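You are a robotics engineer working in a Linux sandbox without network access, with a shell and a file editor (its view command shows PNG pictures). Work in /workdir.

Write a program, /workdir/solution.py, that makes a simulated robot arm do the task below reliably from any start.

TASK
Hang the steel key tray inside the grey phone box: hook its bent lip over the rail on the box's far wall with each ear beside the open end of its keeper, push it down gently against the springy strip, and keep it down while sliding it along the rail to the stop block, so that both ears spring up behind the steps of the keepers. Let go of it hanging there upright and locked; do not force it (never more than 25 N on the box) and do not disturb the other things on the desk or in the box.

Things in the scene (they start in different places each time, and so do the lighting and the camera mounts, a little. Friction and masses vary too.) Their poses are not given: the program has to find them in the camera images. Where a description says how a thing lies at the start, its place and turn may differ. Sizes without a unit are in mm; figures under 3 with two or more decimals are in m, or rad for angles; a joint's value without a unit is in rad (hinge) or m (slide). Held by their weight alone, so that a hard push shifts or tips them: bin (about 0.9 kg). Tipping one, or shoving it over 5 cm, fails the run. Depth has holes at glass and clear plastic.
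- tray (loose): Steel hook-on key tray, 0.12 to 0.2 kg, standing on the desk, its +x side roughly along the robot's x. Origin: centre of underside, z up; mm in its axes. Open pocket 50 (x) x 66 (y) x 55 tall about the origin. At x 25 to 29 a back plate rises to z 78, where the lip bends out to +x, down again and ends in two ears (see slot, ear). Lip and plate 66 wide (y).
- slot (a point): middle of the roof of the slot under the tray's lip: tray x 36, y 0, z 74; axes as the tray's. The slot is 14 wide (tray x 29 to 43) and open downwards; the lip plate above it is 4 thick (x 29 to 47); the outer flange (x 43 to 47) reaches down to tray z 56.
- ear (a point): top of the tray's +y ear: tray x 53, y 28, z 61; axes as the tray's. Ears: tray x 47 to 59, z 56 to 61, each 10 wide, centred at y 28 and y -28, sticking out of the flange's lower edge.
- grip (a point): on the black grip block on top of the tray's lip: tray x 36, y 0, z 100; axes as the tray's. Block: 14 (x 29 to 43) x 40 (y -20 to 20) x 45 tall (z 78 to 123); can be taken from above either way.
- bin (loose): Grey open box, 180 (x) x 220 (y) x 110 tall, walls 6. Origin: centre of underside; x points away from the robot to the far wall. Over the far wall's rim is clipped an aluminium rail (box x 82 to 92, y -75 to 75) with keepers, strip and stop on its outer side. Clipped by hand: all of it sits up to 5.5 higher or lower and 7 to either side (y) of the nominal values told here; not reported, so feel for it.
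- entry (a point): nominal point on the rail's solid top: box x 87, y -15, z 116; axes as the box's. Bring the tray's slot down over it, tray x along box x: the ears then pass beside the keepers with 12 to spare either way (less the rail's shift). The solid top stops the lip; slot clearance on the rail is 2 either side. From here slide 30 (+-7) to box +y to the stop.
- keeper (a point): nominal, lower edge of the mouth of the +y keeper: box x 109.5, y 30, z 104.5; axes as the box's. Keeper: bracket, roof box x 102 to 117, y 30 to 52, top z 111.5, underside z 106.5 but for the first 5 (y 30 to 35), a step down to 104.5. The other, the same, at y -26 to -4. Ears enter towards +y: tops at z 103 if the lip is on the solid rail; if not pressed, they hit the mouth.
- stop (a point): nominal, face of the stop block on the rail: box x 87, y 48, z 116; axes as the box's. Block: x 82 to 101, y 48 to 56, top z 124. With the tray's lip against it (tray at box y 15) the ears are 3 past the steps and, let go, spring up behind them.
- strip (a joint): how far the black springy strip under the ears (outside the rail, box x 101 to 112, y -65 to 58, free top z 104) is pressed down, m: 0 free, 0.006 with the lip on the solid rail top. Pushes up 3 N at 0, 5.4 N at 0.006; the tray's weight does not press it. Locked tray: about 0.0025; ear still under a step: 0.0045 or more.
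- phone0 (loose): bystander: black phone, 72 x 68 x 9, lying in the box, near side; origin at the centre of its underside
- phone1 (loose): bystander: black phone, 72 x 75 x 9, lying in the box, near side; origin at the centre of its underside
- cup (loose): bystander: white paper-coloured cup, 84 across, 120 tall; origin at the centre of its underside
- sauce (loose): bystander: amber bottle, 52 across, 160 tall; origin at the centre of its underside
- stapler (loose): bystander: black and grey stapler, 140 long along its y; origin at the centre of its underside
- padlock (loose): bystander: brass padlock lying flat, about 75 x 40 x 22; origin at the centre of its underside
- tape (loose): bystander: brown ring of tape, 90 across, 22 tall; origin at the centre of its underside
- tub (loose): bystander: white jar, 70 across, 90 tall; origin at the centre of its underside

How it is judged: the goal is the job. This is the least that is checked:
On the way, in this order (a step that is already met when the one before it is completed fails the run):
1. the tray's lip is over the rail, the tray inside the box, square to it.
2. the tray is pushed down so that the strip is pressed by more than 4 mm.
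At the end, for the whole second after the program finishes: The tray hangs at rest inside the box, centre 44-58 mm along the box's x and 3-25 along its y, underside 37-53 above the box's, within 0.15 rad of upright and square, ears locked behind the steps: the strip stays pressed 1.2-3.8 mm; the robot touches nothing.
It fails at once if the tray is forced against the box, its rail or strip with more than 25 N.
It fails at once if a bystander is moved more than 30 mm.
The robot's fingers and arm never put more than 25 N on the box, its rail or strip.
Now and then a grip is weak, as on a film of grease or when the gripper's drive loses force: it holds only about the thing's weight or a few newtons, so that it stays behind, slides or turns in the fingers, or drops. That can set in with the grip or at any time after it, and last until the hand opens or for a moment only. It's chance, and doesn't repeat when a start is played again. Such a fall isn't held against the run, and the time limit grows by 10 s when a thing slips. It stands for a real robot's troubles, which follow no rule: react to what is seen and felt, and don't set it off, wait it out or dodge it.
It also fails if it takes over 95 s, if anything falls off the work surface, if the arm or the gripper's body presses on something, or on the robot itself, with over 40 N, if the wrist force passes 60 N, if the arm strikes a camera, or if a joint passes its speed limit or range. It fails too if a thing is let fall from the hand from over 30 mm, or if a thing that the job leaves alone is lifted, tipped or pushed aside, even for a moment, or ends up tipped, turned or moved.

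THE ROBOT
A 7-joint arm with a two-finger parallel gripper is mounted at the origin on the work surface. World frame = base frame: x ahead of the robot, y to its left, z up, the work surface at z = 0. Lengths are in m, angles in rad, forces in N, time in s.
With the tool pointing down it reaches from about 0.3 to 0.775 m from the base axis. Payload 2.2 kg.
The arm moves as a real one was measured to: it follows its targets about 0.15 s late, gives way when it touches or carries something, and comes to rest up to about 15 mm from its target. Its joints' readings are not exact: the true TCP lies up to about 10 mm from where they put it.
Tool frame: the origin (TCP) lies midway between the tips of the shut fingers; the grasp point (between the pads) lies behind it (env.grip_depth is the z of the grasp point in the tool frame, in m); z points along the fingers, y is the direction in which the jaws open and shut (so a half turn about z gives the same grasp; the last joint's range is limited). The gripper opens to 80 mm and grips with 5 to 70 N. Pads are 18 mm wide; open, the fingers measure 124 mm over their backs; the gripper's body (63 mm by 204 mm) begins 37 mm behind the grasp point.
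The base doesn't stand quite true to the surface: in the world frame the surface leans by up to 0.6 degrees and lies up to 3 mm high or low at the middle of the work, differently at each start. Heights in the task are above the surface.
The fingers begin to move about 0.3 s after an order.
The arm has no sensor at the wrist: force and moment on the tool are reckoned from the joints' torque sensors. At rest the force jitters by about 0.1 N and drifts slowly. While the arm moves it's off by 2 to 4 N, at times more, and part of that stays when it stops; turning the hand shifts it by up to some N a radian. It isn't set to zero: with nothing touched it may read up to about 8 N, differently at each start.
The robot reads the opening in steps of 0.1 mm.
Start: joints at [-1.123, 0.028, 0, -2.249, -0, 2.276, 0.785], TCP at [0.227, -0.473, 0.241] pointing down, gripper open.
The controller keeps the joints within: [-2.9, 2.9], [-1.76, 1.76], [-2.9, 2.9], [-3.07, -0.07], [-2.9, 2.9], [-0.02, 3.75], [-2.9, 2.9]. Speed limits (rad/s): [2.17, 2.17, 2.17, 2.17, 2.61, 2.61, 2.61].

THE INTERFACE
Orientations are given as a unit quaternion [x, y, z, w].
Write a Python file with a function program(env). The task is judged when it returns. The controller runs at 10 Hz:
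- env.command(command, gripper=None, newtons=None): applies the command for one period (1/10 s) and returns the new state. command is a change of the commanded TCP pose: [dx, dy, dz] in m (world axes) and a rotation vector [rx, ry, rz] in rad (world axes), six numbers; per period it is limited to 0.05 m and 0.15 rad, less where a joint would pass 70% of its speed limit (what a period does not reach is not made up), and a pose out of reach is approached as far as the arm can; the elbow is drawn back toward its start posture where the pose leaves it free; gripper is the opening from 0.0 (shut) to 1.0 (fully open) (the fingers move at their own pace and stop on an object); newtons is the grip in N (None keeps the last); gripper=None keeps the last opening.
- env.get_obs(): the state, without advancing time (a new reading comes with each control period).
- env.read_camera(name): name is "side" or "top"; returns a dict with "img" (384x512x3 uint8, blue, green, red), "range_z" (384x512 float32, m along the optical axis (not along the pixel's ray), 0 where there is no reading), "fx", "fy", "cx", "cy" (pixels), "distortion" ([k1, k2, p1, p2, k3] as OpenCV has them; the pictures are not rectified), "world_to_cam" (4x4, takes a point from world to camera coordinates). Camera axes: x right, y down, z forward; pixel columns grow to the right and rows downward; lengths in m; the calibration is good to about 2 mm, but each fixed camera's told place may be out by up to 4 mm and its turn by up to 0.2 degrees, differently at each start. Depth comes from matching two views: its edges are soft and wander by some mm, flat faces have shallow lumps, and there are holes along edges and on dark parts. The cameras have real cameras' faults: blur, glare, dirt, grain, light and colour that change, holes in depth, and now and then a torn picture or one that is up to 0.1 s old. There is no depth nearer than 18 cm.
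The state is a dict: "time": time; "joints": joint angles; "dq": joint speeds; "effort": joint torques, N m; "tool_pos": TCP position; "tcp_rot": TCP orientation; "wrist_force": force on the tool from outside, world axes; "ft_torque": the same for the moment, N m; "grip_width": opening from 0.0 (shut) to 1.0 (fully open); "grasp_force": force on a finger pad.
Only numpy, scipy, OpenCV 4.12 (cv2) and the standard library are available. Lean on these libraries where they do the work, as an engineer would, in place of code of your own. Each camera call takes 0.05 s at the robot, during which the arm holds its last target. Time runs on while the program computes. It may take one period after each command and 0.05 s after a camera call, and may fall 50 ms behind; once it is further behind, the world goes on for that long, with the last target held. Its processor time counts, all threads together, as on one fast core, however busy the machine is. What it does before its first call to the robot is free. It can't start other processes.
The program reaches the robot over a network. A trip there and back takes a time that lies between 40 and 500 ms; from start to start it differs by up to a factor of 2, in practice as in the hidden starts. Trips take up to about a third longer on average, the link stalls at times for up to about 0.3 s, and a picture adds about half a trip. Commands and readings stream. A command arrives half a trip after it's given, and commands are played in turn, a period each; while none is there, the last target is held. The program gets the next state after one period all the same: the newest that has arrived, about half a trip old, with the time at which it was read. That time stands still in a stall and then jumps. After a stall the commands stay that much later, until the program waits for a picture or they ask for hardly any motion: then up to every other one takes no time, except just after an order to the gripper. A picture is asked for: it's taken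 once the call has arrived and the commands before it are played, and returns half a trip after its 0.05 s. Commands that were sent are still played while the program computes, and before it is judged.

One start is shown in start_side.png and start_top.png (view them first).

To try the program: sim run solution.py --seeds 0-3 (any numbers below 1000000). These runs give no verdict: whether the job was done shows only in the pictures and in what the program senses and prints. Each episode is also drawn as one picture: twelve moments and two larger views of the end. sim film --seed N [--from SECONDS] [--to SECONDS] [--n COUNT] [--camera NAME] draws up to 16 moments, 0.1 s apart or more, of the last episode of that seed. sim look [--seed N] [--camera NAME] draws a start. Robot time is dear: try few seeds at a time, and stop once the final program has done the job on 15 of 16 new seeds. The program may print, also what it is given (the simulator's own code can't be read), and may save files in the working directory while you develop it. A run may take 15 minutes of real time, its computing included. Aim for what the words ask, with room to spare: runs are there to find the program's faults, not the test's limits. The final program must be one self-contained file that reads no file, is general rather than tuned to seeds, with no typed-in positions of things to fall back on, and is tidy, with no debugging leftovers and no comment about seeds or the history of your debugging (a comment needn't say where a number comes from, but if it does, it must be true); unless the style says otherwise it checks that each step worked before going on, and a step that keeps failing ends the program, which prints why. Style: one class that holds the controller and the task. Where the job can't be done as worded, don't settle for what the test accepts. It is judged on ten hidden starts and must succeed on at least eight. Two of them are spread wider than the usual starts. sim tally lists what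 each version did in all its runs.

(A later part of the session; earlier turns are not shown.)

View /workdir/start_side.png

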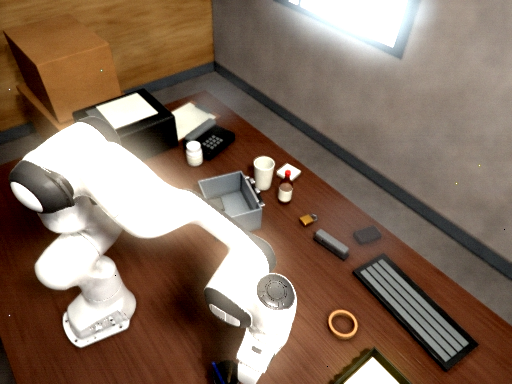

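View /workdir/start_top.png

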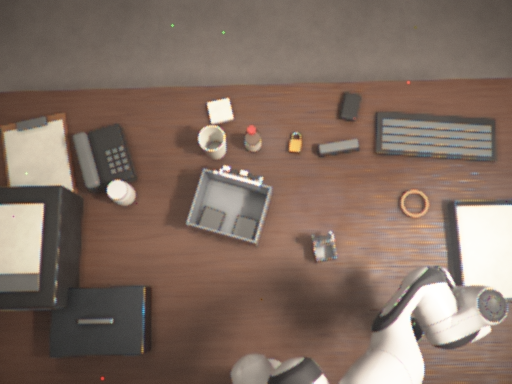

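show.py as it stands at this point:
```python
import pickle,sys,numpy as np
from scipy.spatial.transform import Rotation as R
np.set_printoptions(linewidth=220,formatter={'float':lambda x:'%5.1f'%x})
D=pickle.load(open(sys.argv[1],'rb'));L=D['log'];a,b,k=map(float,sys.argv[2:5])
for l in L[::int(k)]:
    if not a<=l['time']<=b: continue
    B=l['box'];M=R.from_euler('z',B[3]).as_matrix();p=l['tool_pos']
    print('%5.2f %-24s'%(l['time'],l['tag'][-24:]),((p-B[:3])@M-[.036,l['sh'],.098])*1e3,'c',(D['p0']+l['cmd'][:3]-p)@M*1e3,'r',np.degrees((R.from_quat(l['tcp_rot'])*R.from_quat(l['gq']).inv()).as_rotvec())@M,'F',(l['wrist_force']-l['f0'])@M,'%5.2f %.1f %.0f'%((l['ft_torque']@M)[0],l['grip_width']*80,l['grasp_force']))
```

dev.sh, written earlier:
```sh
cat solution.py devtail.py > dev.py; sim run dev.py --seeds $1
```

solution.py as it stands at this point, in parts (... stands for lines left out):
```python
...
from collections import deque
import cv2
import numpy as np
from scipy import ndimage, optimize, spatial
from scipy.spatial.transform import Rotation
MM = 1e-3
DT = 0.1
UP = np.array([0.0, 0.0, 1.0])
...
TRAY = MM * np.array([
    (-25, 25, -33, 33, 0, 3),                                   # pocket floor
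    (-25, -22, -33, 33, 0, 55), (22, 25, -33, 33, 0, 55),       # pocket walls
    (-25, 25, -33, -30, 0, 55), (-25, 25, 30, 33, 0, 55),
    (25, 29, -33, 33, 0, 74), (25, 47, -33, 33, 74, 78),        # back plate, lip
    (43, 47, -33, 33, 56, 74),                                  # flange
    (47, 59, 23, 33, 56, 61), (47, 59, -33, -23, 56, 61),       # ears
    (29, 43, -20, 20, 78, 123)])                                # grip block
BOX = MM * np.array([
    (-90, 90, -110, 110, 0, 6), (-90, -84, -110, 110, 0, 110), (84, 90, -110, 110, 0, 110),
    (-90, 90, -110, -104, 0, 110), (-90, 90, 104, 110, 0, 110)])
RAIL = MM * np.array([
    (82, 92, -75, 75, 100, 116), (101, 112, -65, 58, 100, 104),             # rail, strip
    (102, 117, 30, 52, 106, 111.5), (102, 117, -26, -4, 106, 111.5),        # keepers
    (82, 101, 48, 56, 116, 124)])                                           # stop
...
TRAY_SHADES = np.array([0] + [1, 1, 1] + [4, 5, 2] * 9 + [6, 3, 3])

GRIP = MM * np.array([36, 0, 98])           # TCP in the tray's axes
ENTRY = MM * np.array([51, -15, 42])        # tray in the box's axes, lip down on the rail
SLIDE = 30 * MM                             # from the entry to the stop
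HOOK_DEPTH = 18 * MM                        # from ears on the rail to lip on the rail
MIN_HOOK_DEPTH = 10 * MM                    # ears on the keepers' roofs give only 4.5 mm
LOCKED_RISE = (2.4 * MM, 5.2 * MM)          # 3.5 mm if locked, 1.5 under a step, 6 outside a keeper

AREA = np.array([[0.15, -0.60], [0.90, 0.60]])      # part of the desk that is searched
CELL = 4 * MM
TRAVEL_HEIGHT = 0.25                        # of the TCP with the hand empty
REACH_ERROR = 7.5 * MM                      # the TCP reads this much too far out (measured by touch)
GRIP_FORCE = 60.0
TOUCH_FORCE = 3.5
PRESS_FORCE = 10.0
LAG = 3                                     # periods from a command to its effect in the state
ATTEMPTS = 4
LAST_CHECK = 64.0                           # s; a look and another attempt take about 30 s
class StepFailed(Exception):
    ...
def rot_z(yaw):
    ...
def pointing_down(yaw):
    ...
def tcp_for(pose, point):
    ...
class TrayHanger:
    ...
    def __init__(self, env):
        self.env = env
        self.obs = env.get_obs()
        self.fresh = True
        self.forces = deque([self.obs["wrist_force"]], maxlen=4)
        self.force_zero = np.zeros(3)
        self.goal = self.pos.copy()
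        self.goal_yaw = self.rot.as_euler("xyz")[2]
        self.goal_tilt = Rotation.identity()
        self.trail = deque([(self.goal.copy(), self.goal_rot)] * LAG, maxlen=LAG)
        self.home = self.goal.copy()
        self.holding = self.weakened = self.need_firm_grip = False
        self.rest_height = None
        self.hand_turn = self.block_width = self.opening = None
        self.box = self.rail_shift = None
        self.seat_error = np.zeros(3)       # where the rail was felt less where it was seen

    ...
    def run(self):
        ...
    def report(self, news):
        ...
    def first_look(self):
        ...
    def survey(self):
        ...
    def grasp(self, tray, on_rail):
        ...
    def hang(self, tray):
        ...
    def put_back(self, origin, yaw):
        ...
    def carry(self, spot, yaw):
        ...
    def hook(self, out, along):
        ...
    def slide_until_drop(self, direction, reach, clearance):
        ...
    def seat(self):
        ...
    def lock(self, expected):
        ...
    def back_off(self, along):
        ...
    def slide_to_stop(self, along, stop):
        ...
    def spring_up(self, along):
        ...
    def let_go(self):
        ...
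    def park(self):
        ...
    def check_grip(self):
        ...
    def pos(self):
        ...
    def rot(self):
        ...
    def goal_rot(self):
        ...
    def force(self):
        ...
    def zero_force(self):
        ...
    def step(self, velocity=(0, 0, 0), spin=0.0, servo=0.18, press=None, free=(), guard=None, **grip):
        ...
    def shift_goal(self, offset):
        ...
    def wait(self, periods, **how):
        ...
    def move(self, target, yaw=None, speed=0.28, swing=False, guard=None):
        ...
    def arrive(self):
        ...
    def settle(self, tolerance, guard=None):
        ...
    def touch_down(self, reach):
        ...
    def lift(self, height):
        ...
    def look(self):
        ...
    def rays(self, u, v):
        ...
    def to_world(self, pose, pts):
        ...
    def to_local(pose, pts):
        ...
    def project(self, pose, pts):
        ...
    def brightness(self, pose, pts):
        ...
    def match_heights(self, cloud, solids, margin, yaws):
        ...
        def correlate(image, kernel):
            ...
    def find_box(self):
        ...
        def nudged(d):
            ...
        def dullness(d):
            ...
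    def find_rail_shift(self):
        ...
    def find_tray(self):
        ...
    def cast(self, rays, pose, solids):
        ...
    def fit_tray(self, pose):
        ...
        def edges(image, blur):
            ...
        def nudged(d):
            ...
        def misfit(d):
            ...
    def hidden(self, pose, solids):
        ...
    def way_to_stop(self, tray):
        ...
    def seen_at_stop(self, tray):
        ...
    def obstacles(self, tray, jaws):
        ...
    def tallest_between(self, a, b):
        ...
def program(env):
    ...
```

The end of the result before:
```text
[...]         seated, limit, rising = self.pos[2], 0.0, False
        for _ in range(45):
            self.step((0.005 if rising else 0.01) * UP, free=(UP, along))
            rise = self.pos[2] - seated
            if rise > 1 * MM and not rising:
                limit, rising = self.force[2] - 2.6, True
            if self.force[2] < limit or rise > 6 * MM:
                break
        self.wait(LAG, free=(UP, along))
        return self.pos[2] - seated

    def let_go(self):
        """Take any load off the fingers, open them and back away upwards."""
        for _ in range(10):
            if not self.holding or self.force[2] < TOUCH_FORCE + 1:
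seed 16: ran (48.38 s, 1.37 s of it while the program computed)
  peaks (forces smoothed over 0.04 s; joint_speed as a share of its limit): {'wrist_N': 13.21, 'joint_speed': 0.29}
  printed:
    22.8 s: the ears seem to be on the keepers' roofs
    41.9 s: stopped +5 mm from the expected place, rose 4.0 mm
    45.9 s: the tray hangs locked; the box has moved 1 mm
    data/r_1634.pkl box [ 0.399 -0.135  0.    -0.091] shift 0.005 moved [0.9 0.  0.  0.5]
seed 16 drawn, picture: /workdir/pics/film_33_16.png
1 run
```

```bash
cd /workdir; sed -i 's/LOCKED_RISE = (2.4/LOCKED_RISE = (2.6/; s/# where the rail was felt less where it was seen/# felt minus seen place of the rail, in the box'"'"'s axes/' solution.py; sim run solution.py --seeds 100-107 | grep -v drawn
```

```text
seed 100: ran (38.73 s, 1.27 s of it while the program computed)
  peaks (forces smoothed over 0.04 s; joint_speed as a share of its limit): {'wrist_N': 10.91, 'joint_speed': 0.38}
  printed:
    30.8 s: stopped -1 mm from the expected place, rose 3.9 mm
    36.3 s: the tray hangs locked; the box has moved 0 mm
seed 101: ran (47.38 s, 1.32 s of it while the program computed)
  peaks (forces smoothed over 0.04 s; joint_speed as a share of its limit): {'wrist_N': 14.95, 'joint_speed': 0.31}
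  printed:
    29.1 s: stopped -25 mm from the expected place, rose 6.7 mm
    40.7 s: stopped +0 mm from the expected place, rose 3.8 mm
    44.7 s: the tray hangs locked; the box has moved 1 mm
seed 102: ran (40.35 s, 1.18 s of it while the program computed)
  peaks (forces smoothed over 0.04 s; joint_speed as a share of its limit): {'wrist_N': 11.23, 'joint_speed': 0.48}
  printed:
    32.2 s: stopped +1 mm from the expected place, rose 3.4 mm
    37.8 s: the tray hangs locked; the box has moved 0 mm
seed 103: ran (39.88 s, 1.39 s of it while the program computed)
  peaks (forces smoothed over 0.04 s; joint_speed as a share of its limit): {'wrist_N': 12.82, 'joint_speed': 0.29}
  printed:
    33.2 s: stopped -1 mm from the expected place, rose 4.0 mm
    37.3 s: the tray hangs locked; the box has moved 4 mm
seed 104: ran (40.2 s, 1.18 s of it while the program computed)
  peaks (forces smoothed over 0.04 s; joint_speed as a share of its limit): {'wrist_N': 11.81, 'joint_speed': 0.37}
  printed:
    31.5 s: stopped +1 mm from the expected place, rose 3.7 mm
    37.5 s: the tray hangs locked; the box has moved 0 mm
seed 105: ran (41.18 s, 1.18 s of it while the program computed)
  peaks (forces smoothed over 0.04 s; joint_speed as a share of its limit): {'wrist_N': 10.93, 'joint_speed': 0.4}
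  printed:
    32.8 s: stopped +1 mm from the expected place, rose 4.3 mm
    38.7 s: the tray hangs locked; the box has moved 0 mm
seed 106: ran (38.46 s, 1.17 s of it while the program computed)
  peaks (forces smoothed over 0.04 s; joint_speed as a share of its limit): {'wrist_N': 12.09, 'joint_speed': 0.67}
  printed:
    31.7 s: stopped -2 mm from the expected place, rose 2.6 mm
    36.1 s: the tray hangs locked; the box has moved 0 mm
seed 107: ran (42.13 s, 1.31 s of it while the program computed)
  peaks (forces smoothed over 0.04 s; joint_speed as a share of its limit): {'wrist_N': 11.18, 'joint_speed': 0.41}
  printed:
    33.6 s: stopped +1 mm from the expected place, rose 4.0 mm
    39.5 s: the tray hangs locked; the box has moved 0 mm
8 run
```

```bash
cd /workdir; sh dev.sh 106-106; f=$(ls -t data/r_*|head -1); python3 show.py $f 27 34 1; python3 - $f <<'E'
import pickle,sys,numpy as np
L=pickle.load(open(sys.argv[1],'rb'))['log'];d=np.abs([l['dq'] for l in L]);i=d.max(1).argmax();print(L[i]['time'],L[i]['tag'],d[i].round(2),L[i]['joints'].round(2))
E
sh dev.sh 101-101; f=$(ls -t data/r_*|head -1); python3 show.py $f 24 29.5 1
```

```text
seed 106: ran (37.83 s, 1.07 s of it while the program computed)
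  peaks (forces smoothed over 0.04 s; joint_speed as a share of its limit): {'wrist_N': 10.98, 'joint_speed': 0.67}
  printed:
    31.0 s: stopped -2 mm from the expected place, rose 2.6 mm
    35.5 s: the tray hangs locked; the box has moved 0 mm
    data/r_9288.pkl box [ 0.468 -0.085  0.     0.217] shift -0.0015 moved [ 0. -0.  0. -0.]
seed 106 drawn, picture: /workdir/pics/film_42_106.png
1 run
27.04 lock/slide_to_stop       [ 57.2  -1.4  39.4] c [ -5.1  10.1  -5.6] r [ -0.1  -0.1   0.1] F [ -1.1  -1.3   9.6] -1.39 13.6 60
27.15 lock/slide_to_stop       [ 56.9  -0.3  39.4] c [ -4.9  10.0  -5.7] r [ -0.1  -0.1   0.1] F [ -0.6  -1.4   9.8] -1.41 13.6 60
27.25 lock/slide_to_stop       [ 56.7   0.6  39.4] c [ -4.6  10.1  -5.7] r [ -0.1  -0.1   0.0] F [ -0.2  -1.3  10.1] -1.44 13.6 60
27.33 lock/slide_to_stop       [ 56.6   1.4  39.3] c [ -4.4   9.8  -5.7] r [ -0.0  -0.1   0.0] F [ -0.0  -1.5  10.9] -1.54 13.6 60
27.44 lock/slide_to_stop       [ 56.4   2.5  39.3] c [ -4.2   9.4  -5.7] r [ -0.0  -0.0   0.0] F [ -0.1  -1.5  10.8] -1.55 13.6 60
27.54 lock/slide_to_stop       [ 56.4   3.4  39.4] c [ -4.0   9.1  -5.6] r [ -0.0  -0.0  -0.0] F [ -0.5  -1.7  11.4] -1.62 13.6 60
27.63 lock/slide_to_stop       [ 56.3   4.2  39.4] c [ -3.8   8.9  -5.4] r [ -0.0  -0.0  -0.0] F [ -0.4  -1.4  11.7] -1.63 13.6 60
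27.67 lock/slide_to_stop       [ 56.3   4.5  39.4] c [ -3.7   9.2  -5.3] r [ -0.0  -0.0  -0.0] F [ -0.6  -1.7  11.7] -1.67 13.6 60
27.85 lock/slide_to_stop       [ 56.3   5.5  39.4] c [ -3.6   8.8  -5.1] r [ -0.0  -0.0  -0.1] F [ -0.6  -1.6  11.5] -1.64 13.6 60
27.94 lock/slide_to_stop       [ 56.4   6.0  39.4] c [ -3.5   8.9  -4.9] r [ -0.0   0.0  -0.1] F [ -0.6  -1.7  11.4] -1.64 13.6 60
28.05 lock/slide_to_stop       [ 56.4   6.6  39.4] c [ -3.4   8.9  -4.7] r [ -0.0   0.0  -0.1] F [ -0.9  -1.8  10.9] -1.60 13.6 60
28.14 lock/slide_to_stop       [ 56.5   7.2  39.4] c [ -3.3   8.9  -4.6] r [ -0.0   0.0  -0.1] F [ -0.9  -1.0  10.6] -1.52 13.6 60
28.25 lock/slide_to_stop       [ 56.6   7.9  39.4] c [ -3.3   8.8  -4.5] r [ -0.0   0.0  -0.1] F [ -0.9  -0.8  10.5] -1.49 13.6 60
28.33 lock/slide_to_stop       [ 56.7   8.5  39.5] c [ -3.3   8.8  -4.5] r [  0.0   0.0  -0.1] F [ -0.5  -0.9  10.2] -1.47 13.6 60
28.45 lock/slide_to_stop       [ 56.8   9.2  39.5] c [ -3.4   8.7  -4.5] r [  0.0   0.0  -0.1] F [ -0.6  -1.3  10.1] -1.50 13.6 60
28.53 lock/slide_to_stop       [ 56.9   9.8  39.5] c [ -3.4   8.7  -4.4] r [  0.0   0.0  -0.0] F [ -0.6  -2.6   9.9] -1.80 13.6 60
28.62 lock/slide_to_stop       [ 56.9   9.8  39.5] c [ -3.4   9.3  -4.4] r [  0.0   0.0  -0.1] F [ -0.4  -2.8   9.9] -1.81 13.6 60
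28.75 lock/slide_to_stop       [ 56.9   9.8  39.5] c [ -3.3   9.9  -4.5] r [  0.0   0.0  -0.1] F [ -0.5  -3.1   9.9] -1.92 13.6 60
28.85 lock/slide_to_stop       [ 56.9   9.9  39.5] c [ -3.3   3.8  -4.5] r [  0.0   0.0  -0.1] F [ -0.5  -3.7   9.8] -2.05 13.6 60
28.95 lock/slide_to_stop/wait  [ 56.9  10.0  39.4] c [ -3.3   3.7  -4.5] r [  0.0   0.0  -0.1] F [ -0.6  -4.2   9.7] -2.14 13.6 60
29.04 lock/slide_to_stop/wait  [ 56.9  10.0  39.4] c [ -3.3   3.7  -4.5] r [  0.0   0.0  -0.1] F [ -0.6  -4.4   9.9] -2.23 13.6 60
29.14 lock/slide_to_stop/wait  [ 56.9   9.8  39.4] c [ -3.2   3.9  -4.5] r [ -0.0   0.0  -0.1] F [ -0.1  -1.9  10.0] -1.67 13.6 60
29.25 lock/spring_up           [ 56.9   9.8  39.4] c [ -3.2   3.9  -3.5] r [ -0.0   0.0  -0.1] F [ -0.1  -1.8  10.0] -1.68 13.6 60
29.34 lock/spring_up           [ 56.9   9.8  39.4] c [ -3.2   3.9  -2.5] r [ -0.0   0.0  -0.1] F [ -0.1  -1.8  10.1] -1.69 13.6 60
29.44 lock/spring_up           [ 56.9   9.8  39.5] c [ -3.1   3.9  -1.5] r [ -0.0   0.0  -0.1] F [  0.0  -1.9   9.2] -1.71 13.6 60
29.53 lock/spring_up           [ 56.9   9.8  39.5] c [ -3.1   3.9  -0.6] r [ -0.0   0.0  -0.1] F [  0.1  -2.1   8.3] -1.71 13.6 60
29.64 lock/spring_up           [ 56.9   9.8  39.6] c [ -3.1   3.9   0.4] r [ -0.0   0.0  -0.1] F [  0.4  -2.2   7.7] -1.74 13.6 60
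29.74 lock/spring_up           [ 57.0   9.8  39.6] c [ -3.1   3.9   1.3] r [ -0.0  -0.0  -0.1] F [  0.4  -2.1   6.8] -1.72 13.6 60
29.84 lock/spring_up           [ 57.0   9.7  39.8] c [ -3.1   4.0   2.2] r [ -0.0  -0.0  -0.1] F [  0.1  -2.1   6.5] -1.71 13.6 60
29.93 lock/spring_up           [ 57.1   9.7  40.0] c [ -3.2   4.0   2.9] r [ -0.0  -0.0  -0.1] F [ -0.7  -1.7   6.6] -1.63 13.6 60
30.05 lock/spring_up           [ 57.2   9.7  40.5] c [ -3.3   4.0   3.4] r [ -0.0  -0.1  -0.1] F [ -1.4  -1.6   6.2] -1.53 13.6 60
30.14 lock/spring_up           [ 57.3   9.6  41.0] c [ -3.4   4.0   3.5] r [ -0.0  -0.1  -0.1] F [ -1.3  -1.5   6.1] -1.51 13.6 60
30.24 lock/spring_up           [ 57.3   9.6  41.6] c [ -3.5   4.1   3.3] r [ -0.1  -0.2  -0.1] F [ -1.9  -1.8   5.8] -1.47 13.6 60
30.35 lock/spring_up           [ 57.3   9.6  41.9] c [ -3.5   4.1   3.5] r [ -0.1  -0.2  -0.1] F [ -0.3  -1.6   4.2] -1.47 13.6 60
30.44 lock/spring_up           [ 57.3   9.6  41.9] c [ -3.5   4.1   4.0] r [ -0.1  -0.2  -0.1] F [ -0.2  -1.4   4.5] -1.51 13.6 60
30.55 lock/spring_up           [ 57.3   9.6  41.9] c [ -3.6   4.1   4.5] r [ -0.1  -0.2  -0.1] F [ -0.2  -1.4   4.2] -1.48 13.6 60
30.65 lock/spring_up           [ 57.3   9.6  42.0] c [ -3.6   4.1   5.0] r [ -0.1  -0.2  -0.1] F [ -0.2  -1.3   3.9] -1.48 13.6 60
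30.74 lock/spring_up           [ 57.3   9.6  42.0] c [ -3.6   4.1   5.4] r [ -0.1  -0.2  -0.1] F [ -0.2  -1.3   3.6] -1.46 13.6 60
30.85 lock/spring_up/wait      [ 57.3   9.6  42.0] c [ -3.7   4.1   5.4] r [ -0.1  -0.2  -0.1] F [ -0.1  -1.1   3.2] -1.43 13.6 60
30.94 lock/spring_up/wait      [ 57.3   9.6  42.1] c [ -3.8   4.1   5.4] r [ -0.1  -0.2  -0.1] F [ -0.1  -0.9   2.7] -1.41 13.6 60
31.04 lock/spring_up/wait      [ 57.3   9.6  42.1] c [ -3.8   4.1   5.4] r [ -0.1  -0.2  -0.1] F [ -0.2  -0.9   2.8] -1.41 13.6 60
31.15 let_go                   [ 57.3   9.6  42.1] c [ -3.8   4.1   5.4] r [ -0.1  -0.2  -0.1] F [ -0.1  -0.9   2.7] -1.40 13.6 60
31.24 let_go/wait              [ 57.3   9.6  42.1] c [ -3.8   4.1   5.4] r [ -0.1  -0.2  -0.1] F [ -0.1  -1.0   2.7] -1.40 13.6 60
31.35 let_go/wait              [ 57.3   9.6  42.1] c [ -3.8   4.1   5.4] r [ -0.1  -0.2  -0.1] F [ -0.1  -0.9   2.7] -1.41 13.6 60
31.44 let_go/wait              [ 57.3   9.6  42.1] c [ -3.8   4.1   5.4] r [ -0.1  -0.2  -0.1] F [ -0.1  -1.0   2.7] -1.41 13.6 60
31.53 let_go/wait              [ 57.3  10.0  42.1] c [ -3.8   3.7   5.3] r [ -0.1  -0.2  -0.1] F [ -1.2   0.3   3.9] -0.87 17.6 0
31.53 let_go/wait              [ 57.3  10.0  42.1] c [ -3.8   3.7   5.3] r [ -0.1  -0.2  -0.1] F [ -1.2   0.3   3.9] -0.87 17.6 0
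31.74 let_go/wait              [ 57.8  10.5  42.9] c [ -4.3   3.1   4.5] r [ -0.1  -0.3  -0.0] F [ -1.1   0.8   4.2] -0.82 37.4 0
31.85 let_go/wait              [ 57.8  10.5  43.0] c [ -4.3   3.2   4.4] r [ -0.1  -0.3  -0.0] F [ -1.1   0.7   4.0] -0.83 48.1 0
31.94 let_go/move              [ 57.8  10.5  43.0] c [ -4.3   3.2   8.4] r [ -0.1  -0.3  -0.0] F [ -1.1   0.8   4.0] -0.82 51.4 0
32.04 let_go/move              [ 57.8  10.5  43.0] c [ -4.3   3.2  19.6] r [ -0.1  -0.3  -0.0] F [ -1.2   0.8   4.2] -0.84 51.9 0
32.14 let_go/move              [ 57.9  10.5  43.1] c [ -4.3   3.2  36.8] r [ -0.1  -0.3  -0.0] F [ -1.2   0.8   3.7] -0.81 52.0 0
32.25 let_go/move              [ 58.6  10.3  45.6] c [ -5.1   3.4  55.5] r [ -0.2  -0.5  -0.0] F [ -1.1   0.7   3.3] -0.84 52.0 0
32.35 let_go/move              [ 59.3  10.0  53.6] c [ -5.8   3.7  70.1] r [ -0.3  -0.8  -0.0] F [ -2.0  -0.5   1.1] -0.73 52.0 0
32.44 let_go/move              [ 59.6   9.9  68.1] c [ -6.1   3.8  76.8] r [ -0.3  -1.0  -0.0] F [ -1.8   0.2   0.9] -0.63 52.0 0
32.54 let_go/move              [ 60.1   9.7  90.9] c [ -6.6   3.9  71.3] r [ -0.4  -1.2  -0.0] F [ -0.3   1.1   2.4] -0.65 52.0 0
32.65 let_go/move              [ 59.8   9.9 118.7] c [ -6.2   3.8  54.7] r [ -0.4  -1.3  -0.0] F [ -0.3   0.5   3.2] -0.69 52.0 0
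32.75 let_go/move              [ 58.4  10.3 142.4] c [ -4.9   3.4  35.0] r [ -0.5  -1.4  -0.0] F [ -1.6   0.9   3.7] -0.65 52.0 0
32.85 park/move                [ 56.8  10.8 161.0] c [ -4.2   0.5  16.4] r [ -0.5  -1.4   0.4] F [ -2.5   1.1   2.6] -0.48 52.0 0
32.95 park/move                [ 55.5  11.2 172.7] c [ -5.6  -6.8   4.8] r [ -0.5  -1.3   1.6] F [ -1.3   0.2   3.9] -0.69 52.0 0
33.05 park/move                [ 54.8  11.5 176.7] c [ -9.6 -18.5   1.0] r [ -0.5  -1.2   3.6] F [ -0.9  -0.5   3.3] -0.72 52.0 0
33.13 park/move                [ 54.2  11.3 176.4] c [-16.1 -33.8   1.5] r [ -0.5  -1.1   6.3] F [ -0.1   0.2   2.3] -0.64 52.0 0
33.24 park/move                [ 52.3   6.4 176.3] c [-23.6 -48.2   1.9] r [ -0.5  -1.0   9.1] F [ -1.2   0.6   2.8] -0.63 52.0 0
33.34 park/move                [ 48.0  -5.3 176.2] c [-31.5 -59.0   2.3] r [ -0.6  -0.9  11.7] F [ -1.5   2.4   2.3] -0.44 52.0 0
33.44 park/move                [ 41.2 -22.6 176.2] c [-40.0 -66.7   2.7] r [ -0.6  -0.8  14.1] F [ -1.2   1.4   3.2] -0.65 52.0 0
33.55 park/move                [ 31.2 -45.2 176.1] c [-48.5 -71.0   3.3] r [ -0.7  -0.7  16.0] F [ -0.3   1.6   3.4] -0.64 52.0 0
33.65 park/move                [ 19.4 -68.9 176.0] c [-58.6 -75.2   3.8] r [ -0.8  -0.5  18.0] F [ -0.9   1.9   3.2] -0.64 52.0 0
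33.74 park/move                [  6.0 -92.9 176.0] c [-70.5 -79.3   4.4] r [ -0.8  -0.4  20.1] F [ -1.0   2.0   3.8] -0.65 52.0 0
33.84 park/move                [-11.9 -121.2 175.9] c [-81.0 -78.6   5.0] r [ -0.9  -0.2  21.5] F [ -2.7   1.7   4.1] -0.71 52.0 0
33.95 park/move                [-35.6 -153.2 176.1] c [-88.8 -72.8   5.4] r [ -0.9   0.0  22.3] F [ -2.1   1.6   3.7] -0.67 52.0 0
13.15 carry/move [0.33 0.07 0.18 0.11 0.05 0.05 1.73] [ 0.07  0.05 -0.07 -2.21  0.    2.3  -0.52]
seed 101: ran (39.43 s, 1.55 s of it while the program computed)
  peaks (forces smoothed over 0.04 s; joint_speed as a share of its limit): {'wrist_N': 13.77, 'joint_speed': 0.31}
  printed:
    32.8 s: stopped -1 mm from the expected place, rose 4.0 mm
    36.8 s: the tray hangs locked; the box has moved 0 mm
    data/r_7755.pkl box [ 0.402 -0.14   0.     0.051] shift 0.0055 moved [0.3 0.3 0.  0.4]
seed 101 drawn, picture: /workdir/pics/film_43_101.png
1 run
24.03 hook/seat                [ 56.6 -17.8  45.8] c [  1.6  -1.4  -8.5] r [  0.2   0.6  -0.2] F [  0.4  -0.7   4.7]  0.92 13.6 59
24.12 hook/seat                [ 56.5 -17.8  45.4] c [  1.9  -1.4  -8.8] r [  0.2   0.6  -0.2] F [  0.2  -0.9   5.3]  1.00 13.6 59
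24.23 hook/seat                [ 56.3 -17.7  44.9] c [  2.3  -1.3  -8.9] r [  0.2   0.7  -0.2] F [  0.3  -0.9   5.5]  0.96 13.6 59
24.33 hook/seat                [ 56.3 -17.7  44.5] c [  2.5  -1.3  -9.2] r [  0.2   0.7  -0.2] F [  0.3  -0.5   6.2]  0.96 13.6 59
24.44 hook/seat                [ 56.4 -17.7  44.5] c [  2.6  -1.3  -9.7] r [  0.2   0.7  -0.2] F [ -0.2  -0.5   6.9]  0.96 13.6 59
24.53 hook/seat                [ 56.4 -17.7  44.4] c [  2.9  -1.3 -10.1] r [  0.2   0.7  -0.2] F [ -0.2  -0.5   7.2]  0.93 13.6 59
24.64 hook/seat                [ 56.4 -17.6  44.4] c [  3.1  -1.4 -10.5] r [  0.2   0.7  -0.2] F [ -0.3  -0.5   7.9]  0.97 13.6 59
24.74 hook/seat                [ 56.4 -17.6  44.3] c [  3.3  -1.4 -10.8] r [  0.2   0.7  -0.2] F [ -0.8  -0.3   8.5]  0.96 13.6 59
24.82 hook/seat                [ 56.4 -17.6  44.3] c [  3.4  -1.4 -11.0] r [  0.2   0.7  -0.1] F [ -1.3  -0.2   9.0]  0.97 13.6 59
24.93 lock/slide_to_stop       [ 56.5 -17.5  44.2] c [  3.6  -0.4 -11.1] r [  0.2   0.7  -0.1] F [ -1.6   0.1   9.6]  0.99 13.6 59
25.02 lock/slide_to_stop       [ 56.5 -17.5  44.2] c [  3.8   0.5 -11.2] r [  0.2   0.7  -0.1] F [ -2.1   0.3  10.1]  1.02 13.6 59
25.12 lock/slide_to_stop       [ 56.6 -17.5  44.2] c [  3.9   1.5 -11.2] r [  0.2   0.7  -0.1] F [ -2.5   0.3  10.5]  1.06 13.6 59
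25.23 lock/slide_to_stop       [ 56.7 -17.5  44.1] c [  4.0   2.5 -11.1] r [  0.2   0.7  -0.1] F [ -2.5   0.1  10.4]  1.02 13.6 59
25.33 lock/slide_to_stop       [ 57.3 -17.6  44.1] c [  3.5   3.6 -11.0] r [  0.1   0.5  -0.1] F [ -1.3  -0.6  10.0]  0.90 13.6 59
25.43 lock/slide_to_stop       [ 58.1 -17.5  44.0] c [  2.7   4.6 -10.9] r [  0.0   0.3   0.0] F [ -1.5  -1.2  10.3]  0.79 13.6 59
25.53 lock/slide_to_stop       [ 58.5 -17.4  44.0] c [  2.3   5.4 -10.9] r [ -0.0   0.3   0.1] F [ -1.6  -1.3  10.3]  0.65 13.6 59
25.64 lock/slide_to_stop       [ 58.9 -17.1  44.0] c [  1.7   6.2 -10.8] r [ -0.0   0.2   0.1] F [ -1.5  -1.9  10.6]  0.70 13.6 59
25.73 lock/slide_to_stop       [ 59.4 -16.8  44.0] c [  1.0   6.8 -10.7] r [ -0.1   0.1   0.1] F [ -1.6  -2.3  10.2]  0.62 13.6 59
25.83 lock/slide_to_stop       [ 59.6 -16.5  43.9] c [  0.5   7.6 -10.7] r [ -0.1   0.1   0.1] F [ -2.3  -2.8  10.9]  0.50 13.6 59
25.93 lock/slide_to_stop       [ 59.6 -16.4  43.9] c [  0.1   8.4 -10.6] r [ -0.1   0.1   0.0] F [ -2.7  -3.0  10.8]  0.41 13.6 59
26.01 lock/slide_to_stop       [ 59.7 -16.2  43.9] c [ -0.3   9.2 -10.5] r [ -0.1   0.1   0.0] F [ -2.7  -3.3  11.4]  0.36 13.6 59
26.13 lock/slide_to_stop       [ 59.7 -15.8  43.9] c [ -0.8   9.9 -10.3] r [ -0.2   0.1  -0.0] F [ -3.0  -3.7  12.2]  0.27 13.6 59
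26.23 lock/slide_to_stop       [ 59.8 -15.5  43.8] c [ -1.3  10.6 -10.1] r [ -0.2   0.1  -0.1] F [ -3.6  -4.2  12.8]  0.21 13.6 59
26.32 lock/slide_to_stop       [ 59.9 -15.3  43.8] c [ -1.8  11.3  -9.7] r [ -0.2   0.1  -0.1] F [ -3.7  -4.3  12.8]  0.08 13.6 59
26.43 lock/slide_to_stop       [ 60.1 -14.8  43.7] c [ -2.4  11.8  -9.3] r [ -0.2   0.1  -0.1] F [ -3.6  -4.6  13.7]  0.04 13.6 59
26.54 lock/slide_to_stop       [ 60.3 -14.3  43.7] c [ -3.0  12.3  -8.9] r [ -0.2   0.1  -0.1] F [ -2.9  -4.6  14.3]  0.04 13.6 59
26.63 lock/slide_to_stop       [ 60.3 -13.7  43.7] c [ -3.5  12.7  -8.4] r [ -0.2   0.1  -0.2] F [ -2.8  -4.6  14.0] -0.02 13.6 59
26.73 lock/slide_to_stop       [ 60.1 -12.9  43.7] c [ -3.7  12.9  -7.9] r [ -0.2   0.0  -0.1] F [ -2.5  -4.3  13.7] -0.04 13.6 59
26.83 lock/slide_to_stop       [ 59.7 -11.8  43.8] c [ -3.8  12.8  -7.5] r [ -0.1   0.0  -0.1] F [ -1.9  -4.0  13.1] -0.04 13.6 59
26.93 lock/slide_to_stop       [ 59.6 -10.6  43.8] c [ -4.1  12.6  -7.1] r [ -0.1  -0.0  -0.1] F [ -1.4  -4.0  13.5]  0.18 13.6 59
27.02 lock/slide_to_stop       [ 59.6  -9.5  43.8] c [ -4.5  12.5  -6.7] r [ -0.1  -0.1  -0.1] F [ -1.3  -3.9  12.7]  0.19 13.6 59
27.14 lock/slide_to_stop       [ 59.5  -8.1  43.8] c [ -4.7  12.2  -6.4] r [ -0.1  -0.1  -0.0] F [ -1.0  -3.1  11.7]  0.09 13.6 59
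27.22 lock/slide_to_stop       [ 59.5  -7.3  43.8] c [ -5.0  12.3  -6.1] r [ -0.1  -0.1  -0.0] F [ -0.7  -2.9  11.8]  0.23 13.6 59
27.33 lock/slide_to_stop       [ 59.4  -5.9  43.8] c [ -5.3  12.0  -5.9] r [ -0.1  -0.2   0.1] F [  0.0  -3.1  11.7]  0.39 13.6 59
27.44 lock/slide_to_stop       [ 59.3  -4.7  43.8] c [ -5.6  11.7  -5.7] r [ -0.1  -0.2   0.1] F [  0.2  -2.9   9.8]  0.14 13.6 59
27.54 lock/slide_to_stop       [ 59.3  -3.5  43.8] c [ -5.8  11.5  -5.6] r [ -0.1  -0.2   0.2] F [  0.2  -3.1   9.2]  0.15 13.6 59
27.61 lock/slide_to_stop       [ 59.2  -2.7  43.8] c [ -6.1  11.7  -5.7] r [ -0.1  -0.2   0.2] F [  0.0  -2.7   9.1]  0.14 13.6 59
27.72 lock/slide_to_stop       [ 59.1  -1.4  43.8] c [ -6.2  11.4  -5.8] r [ -0.0  -0.2   0.2] F [  0.0  -3.0   8.6]  0.17 13.6 59
27.83 lock/slide_to_stop       [ 58.8  -0.1  43.8] c [ -6.3  11.1  -5.9] r [ -0.0  -0.2   0.3] F [  0.8  -3.1   8.5]  0.21 13.6 59
27.94 lock/slide_to_stop       [ 58.6   1.0  43.8] c [ -6.2  11.0  -6.1] r [ -0.0  -0.2   0.3] F [  0.7  -2.9   7.9]  0.10 13.6 59
28.03 lock/slide_to_stop       [ 58.3   2.0  43.8] c [ -6.1  10.6  -6.3] r [ -0.0  -0.1   0.3] F [  0.6  -3.2   8.4]  0.21 13.6 59
28.07 lock/slide_to_stop       [ 58.2   2.4  43.8] c [ -6.2  10.8  -6.5] r [ -0.0  -0.1   0.3] F [  0.3  -3.4   8.4]  0.24 13.6 59
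28.23 lock/slide_to_stop       [ 57.8   4.0  43.8] c [ -5.8   9.8  -6.7] r [  0.0  -0.1   0.2] F [  0.3  -3.7   8.7]  0.27 13.6 59
28.33 lock/slide_to_stop       [ 57.5   5.0  43.8] c [ -5.6   9.5  -6.9] r [  0.0  -0.1   0.2] F [  0.6  -3.5   8.7]  0.20 13.6 59
28.43 lock/slide_to_stop       [ 57.3   5.9  43.8] c [ -5.4   9.1  -7.0] r [  0.0  -0.1   0.2] F [  0.2  -3.4   9.4]  0.31 13.6 59
28.53 lock/slide_to_stop       [ 57.2   6.6  43.8] c [ -5.2   9.0  -7.1] r [  0.0  -0.1   0.1] F [  0.5  -3.2   8.9]  0.16 13.6 59
28.63 lock/slide_to_stop       [ 57.0   7.1  43.8] c [ -5.0   9.1  -7.2] r [  0.0  -0.1   0.1] F [  0.5  -3.4   8.8]  0.10 13.6 59
28.74 lock/slide_to_stop       [ 57.0   7.7  43.7] c [ -4.8   9.2  -7.4] r [  0.0  -0.1   0.1] F [  0.5  -3.6   8.9]  0.09 13.6 59
28.84 lock/slide_to_stop       [ 56.9   8.2  43.7] c [ -4.6   9.2  -7.5] r [  0.0  -0.1   0.0] F [  0.1  -3.5   9.0]  0.07 13.6 59
28.90 lock/slide_to_stop       [ 56.9   8.5  43.7] c [ -4.5   9.5  -7.6] r [  0.0  -0.1   0.0] F [  0.0  -3.8   9.4]  0.15 13.6 59
28.90 lock/slide_to_stop       [ 56.9   8.5  43.7] c [ -4.4  10.1  -7.7] r [  0.0  -0.1   0.0] F [  0.0  -3.8   9.4]  0.15 13.6 59
29.13 lock/slide_to_stop       [ 56.9   9.9  43.7] c [ -4.4   8.7  -7.7] r [  0.0  -0.1  -0.1] F [ -1.1  -4.0   9.8]  0.15 13.6 59
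29.22 lock/slide_to_stop       [ 56.9  10.4  43.7] c [ -4.3   8.8  -7.7] r [  0.0  -0.1  -0.1] F [ -1.0  -4.3  10.0]  0.20 13.6 59
29.33 lock/slide_to_stop       [ 57.0  11.1  43.7] c [ -4.3   8.8  -7.7] r [  0.0  -0.1  -0.1] F [ -1.4  -4.0  10.2]  0.16 13.6 59
29.44 lock/slide_to_stop       [ 57.0  11.3  43.7] c [ -4.2   9.2  -7.7] r [  0.0  -0.1  -0.1] F [ -1.9  -5.0   9.8] -0.18 13.6 59
```

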